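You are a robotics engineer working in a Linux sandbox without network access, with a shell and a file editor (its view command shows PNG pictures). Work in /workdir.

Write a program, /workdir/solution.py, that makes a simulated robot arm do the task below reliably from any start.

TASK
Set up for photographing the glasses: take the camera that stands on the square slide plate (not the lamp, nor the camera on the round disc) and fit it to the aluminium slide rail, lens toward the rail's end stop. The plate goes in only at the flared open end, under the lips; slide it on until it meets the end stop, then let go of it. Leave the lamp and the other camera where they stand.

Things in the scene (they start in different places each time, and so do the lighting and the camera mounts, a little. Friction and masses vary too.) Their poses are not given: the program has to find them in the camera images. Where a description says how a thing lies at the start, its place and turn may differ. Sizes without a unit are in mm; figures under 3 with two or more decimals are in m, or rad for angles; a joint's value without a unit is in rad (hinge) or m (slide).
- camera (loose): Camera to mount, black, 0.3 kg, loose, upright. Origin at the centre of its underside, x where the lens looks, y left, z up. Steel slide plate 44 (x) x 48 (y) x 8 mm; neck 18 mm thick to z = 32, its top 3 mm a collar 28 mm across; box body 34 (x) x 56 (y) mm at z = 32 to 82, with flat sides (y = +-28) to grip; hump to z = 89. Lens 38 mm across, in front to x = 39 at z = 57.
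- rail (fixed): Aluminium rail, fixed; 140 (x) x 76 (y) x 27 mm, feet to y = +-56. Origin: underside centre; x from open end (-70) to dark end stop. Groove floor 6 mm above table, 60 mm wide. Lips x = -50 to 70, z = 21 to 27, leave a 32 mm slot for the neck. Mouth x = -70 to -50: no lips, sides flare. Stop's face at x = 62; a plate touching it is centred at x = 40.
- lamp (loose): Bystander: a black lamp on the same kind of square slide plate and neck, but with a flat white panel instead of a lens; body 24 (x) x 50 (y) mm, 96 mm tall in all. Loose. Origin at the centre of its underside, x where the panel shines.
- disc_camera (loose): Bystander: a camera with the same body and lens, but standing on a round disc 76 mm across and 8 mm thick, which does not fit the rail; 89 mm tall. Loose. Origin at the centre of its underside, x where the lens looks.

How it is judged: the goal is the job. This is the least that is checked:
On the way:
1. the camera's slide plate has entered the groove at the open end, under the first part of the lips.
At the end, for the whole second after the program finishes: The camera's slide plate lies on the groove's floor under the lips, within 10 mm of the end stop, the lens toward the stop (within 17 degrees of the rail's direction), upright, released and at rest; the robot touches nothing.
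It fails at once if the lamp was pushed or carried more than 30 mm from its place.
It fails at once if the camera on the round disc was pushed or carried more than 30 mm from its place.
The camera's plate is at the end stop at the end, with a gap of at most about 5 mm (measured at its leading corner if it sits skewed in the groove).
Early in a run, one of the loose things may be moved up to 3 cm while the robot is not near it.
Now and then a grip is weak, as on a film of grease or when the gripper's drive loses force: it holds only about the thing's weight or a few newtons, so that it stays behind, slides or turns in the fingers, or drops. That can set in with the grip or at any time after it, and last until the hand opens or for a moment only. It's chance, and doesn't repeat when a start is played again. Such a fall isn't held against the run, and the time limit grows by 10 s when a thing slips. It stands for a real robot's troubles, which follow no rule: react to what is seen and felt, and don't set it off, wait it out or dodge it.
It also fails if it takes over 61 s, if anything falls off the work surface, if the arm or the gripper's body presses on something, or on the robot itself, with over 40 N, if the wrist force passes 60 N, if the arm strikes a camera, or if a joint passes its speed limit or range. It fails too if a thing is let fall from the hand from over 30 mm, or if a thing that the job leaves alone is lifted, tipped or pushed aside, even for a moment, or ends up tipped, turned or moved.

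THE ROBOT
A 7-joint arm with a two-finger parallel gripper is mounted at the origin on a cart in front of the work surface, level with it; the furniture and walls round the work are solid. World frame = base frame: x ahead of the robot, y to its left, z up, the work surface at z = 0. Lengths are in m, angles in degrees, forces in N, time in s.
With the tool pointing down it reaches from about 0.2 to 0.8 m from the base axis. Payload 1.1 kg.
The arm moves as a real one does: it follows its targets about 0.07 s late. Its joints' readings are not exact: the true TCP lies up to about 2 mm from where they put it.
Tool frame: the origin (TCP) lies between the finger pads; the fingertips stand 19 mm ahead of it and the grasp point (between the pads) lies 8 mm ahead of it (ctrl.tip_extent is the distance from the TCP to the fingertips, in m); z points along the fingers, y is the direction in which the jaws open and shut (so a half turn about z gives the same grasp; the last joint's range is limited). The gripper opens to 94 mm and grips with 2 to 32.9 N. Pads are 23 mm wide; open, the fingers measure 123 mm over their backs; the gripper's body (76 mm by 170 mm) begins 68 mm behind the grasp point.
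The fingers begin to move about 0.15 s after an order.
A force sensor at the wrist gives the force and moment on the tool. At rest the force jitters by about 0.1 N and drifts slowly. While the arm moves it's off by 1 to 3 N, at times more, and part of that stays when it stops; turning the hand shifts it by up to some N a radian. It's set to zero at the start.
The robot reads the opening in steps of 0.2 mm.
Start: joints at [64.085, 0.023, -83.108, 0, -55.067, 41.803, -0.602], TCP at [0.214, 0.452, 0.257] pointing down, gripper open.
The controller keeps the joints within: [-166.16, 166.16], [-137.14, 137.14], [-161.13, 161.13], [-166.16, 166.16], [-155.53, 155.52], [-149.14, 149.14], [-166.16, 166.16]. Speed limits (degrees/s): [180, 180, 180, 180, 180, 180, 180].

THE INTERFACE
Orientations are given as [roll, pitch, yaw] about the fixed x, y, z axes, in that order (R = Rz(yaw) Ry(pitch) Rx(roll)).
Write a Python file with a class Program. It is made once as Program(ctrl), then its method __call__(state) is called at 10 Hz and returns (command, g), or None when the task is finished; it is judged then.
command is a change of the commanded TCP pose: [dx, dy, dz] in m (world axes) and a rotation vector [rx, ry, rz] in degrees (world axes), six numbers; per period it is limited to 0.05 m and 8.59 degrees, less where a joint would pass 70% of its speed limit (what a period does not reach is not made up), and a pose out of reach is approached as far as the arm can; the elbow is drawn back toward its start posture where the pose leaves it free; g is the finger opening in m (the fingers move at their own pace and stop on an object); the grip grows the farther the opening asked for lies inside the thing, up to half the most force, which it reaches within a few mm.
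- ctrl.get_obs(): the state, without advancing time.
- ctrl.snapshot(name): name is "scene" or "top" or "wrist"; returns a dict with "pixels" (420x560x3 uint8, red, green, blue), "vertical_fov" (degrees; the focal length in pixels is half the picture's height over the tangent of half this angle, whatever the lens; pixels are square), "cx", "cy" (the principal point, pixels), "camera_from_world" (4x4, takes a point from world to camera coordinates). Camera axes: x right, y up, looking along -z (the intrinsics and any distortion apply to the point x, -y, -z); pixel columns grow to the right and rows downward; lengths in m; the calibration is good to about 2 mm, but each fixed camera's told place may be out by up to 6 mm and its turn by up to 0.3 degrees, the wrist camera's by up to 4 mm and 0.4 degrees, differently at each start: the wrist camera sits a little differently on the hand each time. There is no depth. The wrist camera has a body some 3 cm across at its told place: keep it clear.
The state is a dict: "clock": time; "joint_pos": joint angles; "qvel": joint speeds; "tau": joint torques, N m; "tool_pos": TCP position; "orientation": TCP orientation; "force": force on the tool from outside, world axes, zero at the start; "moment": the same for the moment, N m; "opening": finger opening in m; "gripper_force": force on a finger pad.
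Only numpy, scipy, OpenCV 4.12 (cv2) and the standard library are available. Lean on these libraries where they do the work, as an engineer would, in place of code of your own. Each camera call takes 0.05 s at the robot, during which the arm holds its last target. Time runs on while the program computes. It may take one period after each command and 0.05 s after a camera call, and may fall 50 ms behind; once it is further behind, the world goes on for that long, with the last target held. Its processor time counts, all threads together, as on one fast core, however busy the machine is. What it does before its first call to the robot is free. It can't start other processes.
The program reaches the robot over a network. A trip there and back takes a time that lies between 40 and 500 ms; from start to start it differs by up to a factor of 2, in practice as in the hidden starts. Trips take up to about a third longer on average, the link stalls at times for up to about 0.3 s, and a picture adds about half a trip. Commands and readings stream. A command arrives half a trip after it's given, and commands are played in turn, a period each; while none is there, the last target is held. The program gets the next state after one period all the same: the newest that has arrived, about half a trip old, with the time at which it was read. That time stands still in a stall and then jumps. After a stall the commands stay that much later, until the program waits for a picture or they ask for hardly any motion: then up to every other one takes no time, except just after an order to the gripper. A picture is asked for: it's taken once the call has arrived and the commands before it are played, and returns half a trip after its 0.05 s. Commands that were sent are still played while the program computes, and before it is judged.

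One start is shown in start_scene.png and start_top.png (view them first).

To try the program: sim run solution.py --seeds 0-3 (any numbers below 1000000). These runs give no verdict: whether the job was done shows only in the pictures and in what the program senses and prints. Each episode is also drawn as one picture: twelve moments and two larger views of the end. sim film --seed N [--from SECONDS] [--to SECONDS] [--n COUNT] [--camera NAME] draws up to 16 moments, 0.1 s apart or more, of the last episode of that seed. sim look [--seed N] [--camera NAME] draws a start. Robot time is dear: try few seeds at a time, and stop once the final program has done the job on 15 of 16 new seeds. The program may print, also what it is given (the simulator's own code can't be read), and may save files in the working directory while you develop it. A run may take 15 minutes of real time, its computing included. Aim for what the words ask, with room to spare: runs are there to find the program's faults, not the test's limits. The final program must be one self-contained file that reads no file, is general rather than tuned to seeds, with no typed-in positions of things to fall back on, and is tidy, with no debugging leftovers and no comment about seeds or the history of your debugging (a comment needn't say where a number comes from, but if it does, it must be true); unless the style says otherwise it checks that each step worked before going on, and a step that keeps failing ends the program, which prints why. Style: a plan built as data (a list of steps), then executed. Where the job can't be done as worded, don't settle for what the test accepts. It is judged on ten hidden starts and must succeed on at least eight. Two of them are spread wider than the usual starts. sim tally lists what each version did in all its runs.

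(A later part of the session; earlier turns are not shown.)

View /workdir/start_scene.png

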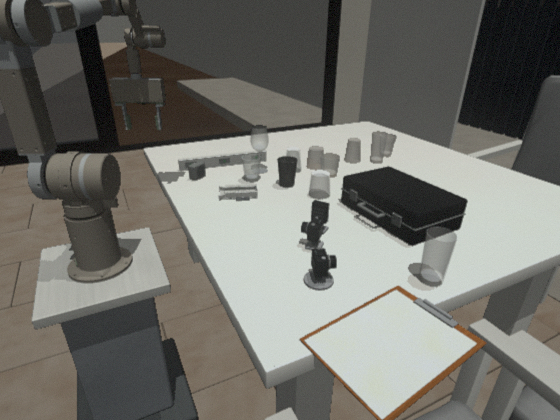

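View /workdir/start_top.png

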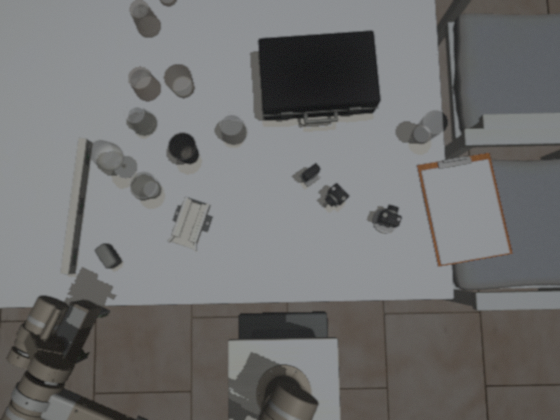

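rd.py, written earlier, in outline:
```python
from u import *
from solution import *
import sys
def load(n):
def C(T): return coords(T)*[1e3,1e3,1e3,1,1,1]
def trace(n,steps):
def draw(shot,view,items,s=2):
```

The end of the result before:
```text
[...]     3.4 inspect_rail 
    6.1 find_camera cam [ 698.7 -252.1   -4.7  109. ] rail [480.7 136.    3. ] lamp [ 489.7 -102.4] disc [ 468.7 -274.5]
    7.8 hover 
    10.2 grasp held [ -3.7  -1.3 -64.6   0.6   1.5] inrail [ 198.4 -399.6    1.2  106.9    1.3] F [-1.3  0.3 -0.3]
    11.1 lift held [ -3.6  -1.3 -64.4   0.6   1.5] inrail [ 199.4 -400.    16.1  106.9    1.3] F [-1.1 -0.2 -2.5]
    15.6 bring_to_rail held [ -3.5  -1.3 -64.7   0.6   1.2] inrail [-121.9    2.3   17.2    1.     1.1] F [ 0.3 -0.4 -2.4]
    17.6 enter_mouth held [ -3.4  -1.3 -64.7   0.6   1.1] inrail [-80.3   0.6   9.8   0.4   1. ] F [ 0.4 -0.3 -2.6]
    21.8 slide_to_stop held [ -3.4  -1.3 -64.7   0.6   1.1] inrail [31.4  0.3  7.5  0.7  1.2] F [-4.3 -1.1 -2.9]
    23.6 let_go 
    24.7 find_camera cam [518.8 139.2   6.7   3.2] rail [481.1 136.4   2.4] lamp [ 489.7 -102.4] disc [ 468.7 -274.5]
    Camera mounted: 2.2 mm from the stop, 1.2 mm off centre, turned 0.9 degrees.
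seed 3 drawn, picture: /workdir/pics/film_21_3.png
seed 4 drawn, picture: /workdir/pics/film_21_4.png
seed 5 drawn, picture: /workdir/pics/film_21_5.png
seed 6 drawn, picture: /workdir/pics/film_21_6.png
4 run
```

```bash
cd /workdir; python3 -c "
from rd import *
for n in ('3011','4535','7337'):
  print(n);trace(n,['slide_to_stop','let_go'])
" | awk '/^[0-9]/{print;next} {s=$0; gsub(/[][]/," ",s); split(s,a," "); if (a[6]>25 && a[5]<90) print}' | head -190
```

```text
3011
slide 18.4 [34.9  1.  73.7] [26.7  1.3 74.5] F [ 0.4 -0.5 -2.6] 55.8 16.4
slide 18.5 [36.   1.  73.7] [31.6  1.3 74.4] F [ 1.6 -1.  -3.1] 55.8 16.4
slide 18.6 [37.6  1.  73.7] [34.1  1.2 74.3] F [ 1.2 -0.1 -3. ] 55.8 16.4
slide 18.7 [39.2  1.  73.7] [34.9  1.2 74.4] F [ 0.7 -0.2 -3. ] 55.8 16.4
slide 18.8 [40.8  1.  73.7] [35.5  1.2 74.6] F [ 0.9 -0.3 -3. ] 55.8 16.4
slide 18.9 [41.8  1.  73.7] [36.8  1.3 74.7] F [ 0.4 -0.  -2.9] 55.8 16.4
slide 19.0 [42.4  1.  73.7] [38.7  1.4 74.7] F [ 0.6 -0.2 -3.2] 55.8 16.4
slide 19.1 [42.4  1.  73.7] [40.4  1.3 74.5] F [ 0.6 -0.5 -3.2] 55.8 16.4
slide 19.2 [42.4  1.  73.7] [40.8  1.2 74.2] F [-1.6 -0.1 -2.5] 55.8 16.4
slide 19.3 [42.   1.  73.2] [40.9  1.2 73.9] F [-2.4 -0.4 -2.5] 55.8 16.4
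slide 19.4 [41.7  1.  72.7] [41.   1.3 73.7] F [-3.2 -0.5 -2.6] 55.8 16.4
slide 19.5 [41.4  1.  72.2] [41.   1.3 73.8] F [-3.3 -0.5 -3.1] 55.8 16.4
let_g 19.6 [41.4  1.  72.2] [41.   1.3 73.7] F [-3.1 -0.6 -3.1] 55.8 16.4
let_g 19.7 [41.4  1.  72.2] [41.   1.3 73.8] F [-4.1 -0.8 -2.4] 55.8 16.4
let_g 19.8 [41.4  1.  72.2] [41.5  1.4 73.7] F [-4.3 -0.5 -2. ] 55.8 16.4
let_g 19.9 [41.4  1.  72.2] [41.5  1.4 73.7] F [-4.8 -0.8 -2.2] 55.8 16.4
let_g 20.0 [41.4  1.  72.2] [41.6  1.4 73.7] F [-4.9 -1.  -1.9] 55.8 16.4
let_g 20.1 [41.4  1.  72.2] [41.5  1.4 73.7] F [-5.1 -0.9 -1.8] 55.8 16.4
let_g 20.2 [41.4  1.  72.2] [41.6  1.5 73.7] F [-5.1 -0.9 -1.9] 55.8 16.4
let_g 20.3 [41.4  1.  72.2] [43.9  2.  74.1] F [-0.2 -1.1  1.3] 56.0 2.3
let_g 20.4 [41.4  1.  72.2] [44.2  2.1 74.1] F [ 0.6 -0.4  0.2] 56.8 0.0
let_g 20.5 [41.4  1.  72.2] [44.2  2.1 74.1] F [ 0.6 -0.4 -0. ] 65.1 0.0
let_g 20.6 [41.4  1.  72.2] [44.2  2.1 74.1] F [ 0.8 -0.4  0.1] 81.0 0.0
let_g 20.7 [41.4  1.  75.8] [44.2  2.1 74.1] F [ 0.8 -0.6 -0.1] 85.5 0.0
let_g 20.8 [41.4  1.  83.1] [44.2  2.1 74.1] F [ 0.7 -0.5  0.1] 85.9 0.0
slide 25.7 [39.1  2.  72.2] [38.9  1.9 72.3] F [ 0.9 -0.5 -0.1] 55.8 16.4
slide 26.1 [40.   1.8 72.6] [38.9  1.9 72.3] F [ 0.8 -0.6 -0.1] 55.8 16.4
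slide 26.2 [41.4  1.3 73.2] [38.9  1.9 72.3] F [ 0.8 -0.3 -0.1] 55.8 16.4
slide 26.3 [42.3  1.1 73.6] [38.9  1.9 72.3] F [ 0.8 -0.6 -0. ] 55.8 16.4
slide 26.4 [42.7  0.9 73.8] [38.9  1.9 72.3] F [ 0.9 -0.4 -0.2] 55.8 16.4
slide 26.5 [42.7  0.9 73.8] [39.5  2.  72.3] F [ 1.  -0.2 -3.6] 55.8 16.4
slide 26.6 [42.7  0.9 73.8] [40.6  2.3 72.7] F [ 1.1 -0.1 -3.2] 55.8 16.4
slide 26.7 [42.7  0.9 73.8] [41.5  2.5 73.4] F [ 0.   0.  -2.9] 55.8 16.4
slide 26.8 [42.7  0.9 73.8] [41.6  2.6 73.7] F [-0.4 -0.2 -3.3] 55.8 16.4
slide 26.9 [42.7  0.9 73.8] [41.6  2.6 73.8] F [-0.7 -0.6 -3.5] 55.8 16.4
slide 27.0 [42.6  0.9 73.3] [41.7  2.8 73.9] F [-1.9  0.4 -3.3] 55.8 16.4
slide 27.1 [42.4  0.9 72.8] [41.7  2.3 74. ] F [-2.   0.1 -3.5] 55.8 16.4
slide 27.2 [42.2  0.9 72.3] [41.7  2.  74. ] F [-3.   0.5 -3.1] 55.8 16.4
let_g 27.3 [42.2  0.9 72.3] [41.7  1.8 74. ] F [-2.7  0.3 -3. ] 55.8 16.4
let_g 27.4 [42.2  0.9 72.3] [41.7  1.7 74. ] F [-2.9  0.7 -3.1] 55.8 16.4
let_g 27.5 [42.2  0.9 72.3] [41.8  1.7 74. ] F [-3.8  0.  -2.2] 55.8 16.4
let_g 27.6 [42.2  0.9 72.3] [41.8  1.7 74. ] F [-4.6 -0.4 -2. ] 55.8 16.4
let_g 27.7 [42.2  0.9 72.3] [41.8  1.7 74. ] F [-4.8 -0.4 -2.2] 55.8 16.4
let_g 27.8 [42.2  0.9 72.3] [41.8  1.7 74. ] F [-4.8 -0.4 -2.3] 55.8 16.4
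let_g 27.9 [42.2  0.9 72.3] [41.8  1.7 73.9] F [-4.6 -0.4 -2.2] 55.8 16.4
let_g 28.0 [42.2  0.9 72.3] [43.7  2.1 74.2] F [-0.7  0.6  2.1] 56.0 1.5
let_g 28.1 [42.2  0.9 72.3] [43.8  2.1 74.2] F [ 0.3 -0.3  0.6] 56.8 0.0
let_g 28.2 [42.2  0.9 72.3] [43.8  2.1 74.2] F [ 0.5 -0.2 -0. ] 65.1 0.0
let_g 28.2 [42.2  0.9 72.3] [43.8  2.1 74.2] F [ 0.8 -0.1  0.1] 81.0 0.0
let_g 28.4 [42.2  0.9 75.9] [43.8  2.1 74.2] F [ 0.7 -0.2  0.1] 85.5 0.0
let_g 28.5 [42.2  0.9 83.2] [43.8  2.1 74.2] F [ 0.6 -0.2  0. ] 85.9 0.0
4535
slide 20.4 [35.9  1.3 73.5] [28.   1.8 72.2] F [-1.6 -0.2  5.1] 55.8 16.4
slide 20.4 [37.5  1.3 73.5] [30.8  1.8 72.2] F [-1.  -0.1  6.2] 55.8 16.4
slide 20.5 [39.1  1.3 73.5] [31.2  1.8 72.3] F [-1.7 -0.6  5.5] 55.8 16.4
slide 20.6 [40.7  1.3 73.5] [32.6  1.8 72.2] F [-1.4 -0.7  5.4] 55.8 16.4
slide 20.8 [41.7  1.3 73.5] [33.3  1.8 72.2] F [-1.5 -0.5  4.8] 55.8 16.4
slide 20.9 [42.3  1.3 73.5] [34.8  1.7 72.3] F [-1.  -0.6  1.9] 55.8 16.4
slide 20.9 [42.3  1.3 73.5] [37.   1.6 72.3] F [ 0.1 -0.2 -0.8] 55.8 16.4
slide 21.1 [42.3  1.3 73.5] [38.9  1.5 72.4] F [-0.1 -1.3 -2.7] 55.8 16.4
slide 21.1 [42.3  1.3 73.5] [40.5  1.5 72.7] F [-0.  -0.8 -2.6] 55.8 16.4
slide 21.2 [42.3  1.3 73.5] [41.2  1.5 73.1] F [-1.1 -0.4 -2.8] 55.8 16.4
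slide 21.4 [42.3  1.3 73.5] [41.3  1.5 73.2] F [-2.1 -0.6 -2.9] 55.8 16.4
slide 21.4 [42.1  1.3 73. ] [41.3  1.5 73.2] F [-2.5 -0.8 -2.9] 55.8 16.4
slide 21.6 [42.   1.3 72.5] [41.4  1.5 73.3] F [-3.4 -0.8 -3.1] 55.8 16.4
slide 21.6 [41.8  1.3 72. ] [41.4  1.5 73.4] F [-4.2 -0.8 -3.3] 55.8 16.4
let_g 21.8 [41.8  1.3 72. ] [41.4  1.5 73.4] F [-4.4 -0.9 -2.9] 55.8 16.4
let_g 21.9 [41.8  1.3 72. ] [41.4  1.5 73.5] F [-4.6 -0.9 -2.5] 55.8 16.4
let_g 21.9 [41.8  1.3 72. ] [41.5  1.5 73.4] F [-5.2 -0.9 -1.3] 55.8 16.4
let_g 22.1 [41.8  1.3 72. ] [41.5  1.5 73.4] F [-5.3 -1.  -1.3] 55.8 16.4
let_g 22.1 [41.8  1.3 72. ] [41.4  1.5 73.4] F [-5.5 -0.8 -1.2] 55.8 16.4
let_g 22.2 [41.8  1.3 72. ] [41.4  1.5 73.4] F [-5.3 -0.8 -1.3] 55.8 16.4
let_g 22.4 [41.8  1.3 72. ] [41.5  1.5 73.4] F [-5.4 -0.8 -1.2] 55.8 16.4
let_g 22.4 [41.8  1.3 72. ] [43.4  1.9 73.7] F [-0.8 -0.8 -0.3] 56.0 1.6
let_g 22.6 [41.8  1.3 72. ] [43.9  2.  74.1] F [ 0.  -0.4 -0.2] 56.6 0.0
let_g 22.6 [41.8  1.3 72. ] [44.   2.  74.2] F [ 0.  -0.4 -0.3] 62.6 0.0
let_g 22.8 [41.8  1.3 72. ] [43.9  2.  74.1] F [ 0.  -0.5 -0.4] 80.0 0.0
let_g 22.9 [41.8  1.3 75.6] [43.9  2.  74.2] F [-0.  -0.6 -0.3] 85.3 0.0
let_g 22.9 [41.8  1.3 82.9] [44.   2.  74.2] F [-0.1 -0.4 -0.3] 85.9 0.0
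7337
slide 18.5 [35.1  0.2 73.7] [29.3  0.6 74.4] F [ 0.7  0.9 -3.9] 56.0 16.4
slide 18.6 [36.7  0.2 73.7] [32.8  0.4 74.2] F [ 0.1  1.  -4.2] 56.0 16.4
slide 18.7 [38.3  0.2 73.7] [34.   0.4 74.2] F [ 0.1  0.9 -4.1] 56.0 16.4
slide 18.8 [39.9  0.2 73.7] [34.4  0.4 74.5] F [-0.3  0.7 -4.2] 56.0 16.4
slide 18.9 [41.   0.2 73.7] [35.6  0.6 74.8] F [-0.2  0.7 -3.7] 56.0 16.4
slide 19.0 [41.5  0.2 73.7] [37.3  0.6 74.8] F [ 0.2  1.  -3.9] 56.0 16.4
slide 19.1 [41.5  0.2 73.7] [38.9  0.6 74.6] F [ 0.   0.7 -4.6] 56.0 16.4
slide 19.2 [41.5  0.2 73.7] [40.1  0.5 74.4] F [-0.8  1.1 -3.7] 56.0 16.4
slide 19.3 [41.5  0.2 73.7] [40.3  0.3 74. ] F [-1.4  1.  -4. ] 56.0 16.4
slide 19.4 [41.3  0.2 73.2] [40.5  0.3 73.9] F [-2.4  0.9 -3.7] 56.0 16.4
slide 19.5 [41.2  0.2 72.7] [40.6  0.3 73.9] F [-2.8  0.6 -3.9] 56.0 16.4
slide 19.6 [41.   0.2 72.2] [40.8  0.4 74. ] F [-2.7  0.9 -3.9] 56.0 16.4
let_g 19.7 [41.   0.2 72.2] [41.   0.5 74. ] F [-3.3  0.7 -3.8] 56.0 16.4
let_g 19.8 [41.   0.2 72.2] [41.2  0.6 74.1] F [-3.5  0.8 -3.8] 56.0 16.4
let_g 19.9 [41.   0.2 72.2] [41.2  0.7 74.1] F [-3.9  0.6 -3.8] 56.0 16.4
let_g 20.0 [41.   0.2 72.2] [41.4  0.7 74.1] F [-3.7  0.6 -3.9] 56.0 16.4
let_g 20.1 [41.   0.2 72.2] [41.7  0.9 74.2] F [-3.7  0.9 -3.9] 56.0 16.4
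let_g 20.2 [41.   0.2 72.2] [41.8  0.9 74.2] F [-4.1  1.  -3.3] 56.0 16.4
let_g 20.3 [41.   0.2 72.2] [41.8  1.  73.5] F [-3.8  1.1 -3.3] 55.8 16.4
let_g 20.4 [41.   0.2 72.2] [42.3  1.1 73. ] F [-0.   0.7 -3. ] 56.0 1.5
let_g 20.5 [41.   0.2 72.2] [43.5  1.7 73.4] F [-0.2  1.2  0.4] 56.4 0.0
let_g 20.6 [41.   0.2 72.2] [43.6  1.7 73.4] F [0.2 1.3 0.2] 58.4 0.0
let_g 20.7 [41.   0.2 72.2] [43.6  1.7 73.4] F [0.1 1.2 0.2] 75.8 0.0
let_g 20.8 [41.   0.2 75.8] [43.4  1.6 73.1] F [0.1 0.8 0.3] 84.7 0.0
let_g 20.9 [41.   0.2 83.1] [42.7  1.3 72.5] F [0.  0.9 0.2] 85.7 0.0
slide 25.9 [38.4  2.1 72.2] [38.1  2.6 72.2] F [-0.   1.3  0.1] 56.0 16.4
slide 26.3 [39.4  1.5 72.6] [38.1  2.6 72.1] F [0.6 1.5 0.9] 56.0 13.9
slide 26.4 [40.9  0.7 73.1] [38.   2.5 72.1] F [0.8 1.6 0.9] 56.0 13.9
slide 26.5 [41.8  0.2 73.5] [37.9  2.5 72.1] F [0.7 1.6 0.9] 56.0 13.9
slide 26.6 [42.3 -0.1 73.7] [37.9  2.5 72.2] F [-0.3  1.1 -0.5] 56.0 13.9
slide 26.7 [42.3 -0.1 73.7] [38.5  2.4 72.4] F [-0.5  1.4 -1. ] 56.0 13.9
slide 26.8 [42.3 -0.1 73.7] [40.2  1.3 73.2] F [-0.3  1.6 -1.2] 56.0 13.9
slide 26.9 [42.3 -0.1 73.7] [41.3  0.4 73.8] F [-0.5  1.6 -1.3] 56.0 13.9
slide 27.0 [42.3 -0.1 73.7] [41.7  0.  74. ] F [-0.5  1.6 -1.2] 56.0 13.9
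slide 27.1 [42.3 -0.1 73.7] [41.8 -0.  74.1] F [-0.5  1.8 -1. ] 56.0 13.9
slide 27.2 [42.3 -0.1 73.7] [41.8 -0.  74.1] F [-0.3  1.6 -1.1] 56.0 13.9
slide 27.3 [42.3 -0.1 73.7] [41.8 -0.  74.2] F [-0.1  1.6 -1.1] 56.0 13.9
slide 27.4 [42.3 -0.1 73.7] [41.9  0.  74.2] F [-0.7  1.4 -1. ] 56.0 13.9
slide 27.5 [42.3 -0.1 73.7] [42.   0.1 74.2] F [-0.5  1.1 -0.9] 56.0 13.9
slide 27.6 [42.3 -0.1 73.7] [42.1  0.1 74.3] F [-0.6  0.9 -1. ] 56.0 13.9
slide 27.7 [42.8 -0.1 73.7] [42.1  0.1 74.3] F [-0.5  1.  -1. ] 56.0 13.9
slide 27.8 [43.3 -0.1 73.7] [42.2  0.1 74.3] F [-0.5  0.8 -0.8] 56.0 13.9
slide 27.9 [43.8 -0.1 73.7] [42.2  0.2 74.3] F [-0.5  0.8 -0.9] 56.0 13.9
slide 28.0 [43.8 -0.1 73.7] [42.5  0.3 74.6] F [-0.6  0.8 -1.1] 56.0 13.9
slide 28.1 [43.8 -0.1 73.7] [43.1  0.6 74.9] F [-1.1  0.5 -0.6] 56.0 13.9
slide 28.2 [43.8 -0.1 73.7] [43.4  0.8 74.9] F [-1.3  0.2 -0.1] 56.0 13.9
slide 28.3 [43.8 -0.1 73.7] [44.2  0.7 74.9] F [-0.9  1.3  0.1] 56.0 13.9
slide 28.4 [43.8 -0.1 73.7] [44.3  0.6 74.9] F [-1.1  1.7  0.1] 56.0 13.9
slide 28.5 [43.8 -0.1 73.7] [44.4  0.6 74.9] F [-1.1  1.6  0.2] 56.0 13.9
slide 28.6 [43.8 -0.1 73.7] [44.3  0.6 74.9] F [-1.1  1.6  0.2] 56.0 13.9
slide 28.7 [43.8 -0.1 73.7] [44.4  0.6 74.9] F [-1.1  1.5  0.3] 56.0 13.9
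slide 28.8 [43.8 -0.1 73.7] [44.4  0.6 74.9] F [-1.   1.4  0.2] 56.0 13.9
slide 28.9 [43.8 -0.1 73.7] [44.4  0.6 74.9] F [-1.1  1.5  0.3] 56.0 13.9
slide 29.0 [44.3 -0.1 73.7] [44.4  0.6 74.9] F [-1.   1.4  0.3] 56.0 13.9
slide 29.1 [44.8 -0.1 73.7] [44.4  0.6 74.9] F [-1.   1.6  0.2] 56.0 13.9
slide 29.2 [45.3 -0.1 73.7] [44.4  0.6 74.9] F [-1.1  1.5  0.2] 56.0 13.9
slide 29.3 [45.3 -0.1 73.7] [44.4  0.6 74.9] F [-1.   1.3  0.8] 56.0 13.9
slide 29.4 [45.3 -0.1 73.7] [44.3  0.5 74.2] F [-0.1  2.   1.3] 56.0 13.9
slide 29.5 [45.3 -0.1 73.7] [44.5  0.5 74.1] F [-0.9  1.9  1. ] 56.0 13.9
slide 29.6 [45.3 -0.1 73.7] [45.1 -0.1 74. ] F [-0.8  1.7  0.4] 56.0 13.9
slide 29.7 [45.3 -0.1 73.7] [45.1 -0.2 73.9] F [-1.1  1.6  0.2] 56.0 13.9
slide 29.8 [45.3 -0.1 73.7] [45.1 -0.2 73.9] F [-1.1  1.4  0.3] 56.0 13.9
slide 29.9 [45.3 -0.1 73.7] [45.1 -0.2 73.9] F [-1.1  1.4  0.3] 56.0 13.9
slide 30.0 [45.3 -0.1 73.7] [45.2 -0.2 73.9] F [-1.2  0.9 -0.4] 56.0 13.9
slide 30.1 [45.3 -0.1 73.7] [45.2 -0.2 73.9] F [-1.4  0.8 -0.4] 56.0 13.9
slide 30.2 [45.3 -0.1 73.7] [45.3 -0.2 74. ] F [-1.   0.7 -0.7] 56.0 13.9
slide 30.3 [45.7 -0.1 73.7] [45.3 -0.2 73.9] F [-1.2  0.6 -0.7] 56.0 13.9
slide 30.4 [46.3 -0.1 73.7] [45.3 -0.2 74. ] F [-1.1  0.7 -0.7] 56.0 13.9
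slide 30.5 [47.  -0.1 73.7] [45.3 -0.2 73.9] F [-1.   0.6 -0.7] 56.0 13.9
slide 30.6 [47.3 -0.1 73.7] [45.4 -0.2 74.1] F [-0.8  0.6 -1.8] 56.0 13.9
slide 30.7 [47.3 -0.1 73.7] [46.4  0.3 75.2] F [-0.4  0.8 -0.9] 56.0 13.9
slide 30.8 [47.3 -0.1 73.7] [46.8  0.5 75.3] F [-1.2  0.4  0.2] 56.0 13.9
slide 30.9 [47.3 -0.1 73.7] [47.3  0.7 75.2] F [-0.7  0.1  0.1] 56.0 13.9
slide 31.0 [47.3 -0.1 73.7] [47.6  0.9 75. ] F [-1.1  0.2  0.5] 56.0 13.9
slide 31.1 [47.3 -0.1 73.7] [47.6  0.9 75. ] F [-0.8  0.1  0.5] 56.0 13.9
slide 31.2 [47.3 -0.1 73.7] [47.6  0.9 75. ] F [-0.8  0.1  0.4] 56.0 13.9
slide 31.3 [47.3 -0.1 73.7] [47.6  0.9 75. ] F [-0.7  0.1  0.4] 56.0 13.9
slide 31.4 [47.3 -0.1 73.7] [47.6  0.9 75. ] F [-0.9  0.2  0.4] 56.0 13.9
slide 31.5 [47.3 -0.1 73.7] [47.6  0.9 75. ] F [-0.9  0.   0.5] 56.0 13.9
slide 31.6 [47.3 -0.1 73.7] [47.8  0.7 75. ] F [-1.1  1.7  0.1] 56.0 13.9
let_g 32.8 [47.8  0.4 75. ] [47.9  0.4 75. ] F [-0.5  1.5 -0.5] 56.0 13.9
let_g 32.9 [47.8  0.4 75. ] [47.8  0.4 75. ] F [-0.6  1.3 -0.6] 56.0 13.9
let_g 33.0 [47.8  0.4 75. ] [47.8  0.4 75. ] F [-0.6  1.4 -0.5] 56.0 13.9
let_g 33.1 [47.8  0.4 75. ] [47.8  0.4 75. ] F [-0.6  1.4 -0.5] 56.0 13.9
let_g 33.2 [47.8  0.4 75. ] [47.8  0.4 75. ] F [-0.5  1.4 -0.6] 55.8 16.5
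let_g 33.3 [47.8  0.4 75. ] [47.9  0.4 75. ] F [-0.5  1.4 -0.5] 55.8 16.5
let_g 33.4 [47.8  0.4 75. ] [47.8  0.4 75. ] F [-0.6  1.4 -0.6] 55.8 16.5
let_g 33.5 [47.8  0.4 75. ] [47.9  0.4 75. ] F [-0.6  1.3 -0.8] 56.0 0.8
let_g 33.6 [47.8  0.4 75. ] [48.   0.5 75.1] F [-0.5  0.8 -0.4] 56.6 0.0
let_g 33.7 [47.8  0.4 75. ] [48.2  0.5 75.1] F [ 0.1  0.7 -0.3] 62.6 0.0
let_g 33.8 [47.8  0.4 75. ] [48.2  0.5 75.1] F [-0.1  0.8 -0.4] 80.0 0.0
let_g 33.9 [47.8  0.4 78.5] [48.2  0.5 75.1] F [ 0.1  0.8 -0.4] 85.1 0.0
let_g 34.0 [47.8  0.4 85.5] [48.2  0.5 75.1] F [-0.   0.7 -0.4] 85.9 0.0
```

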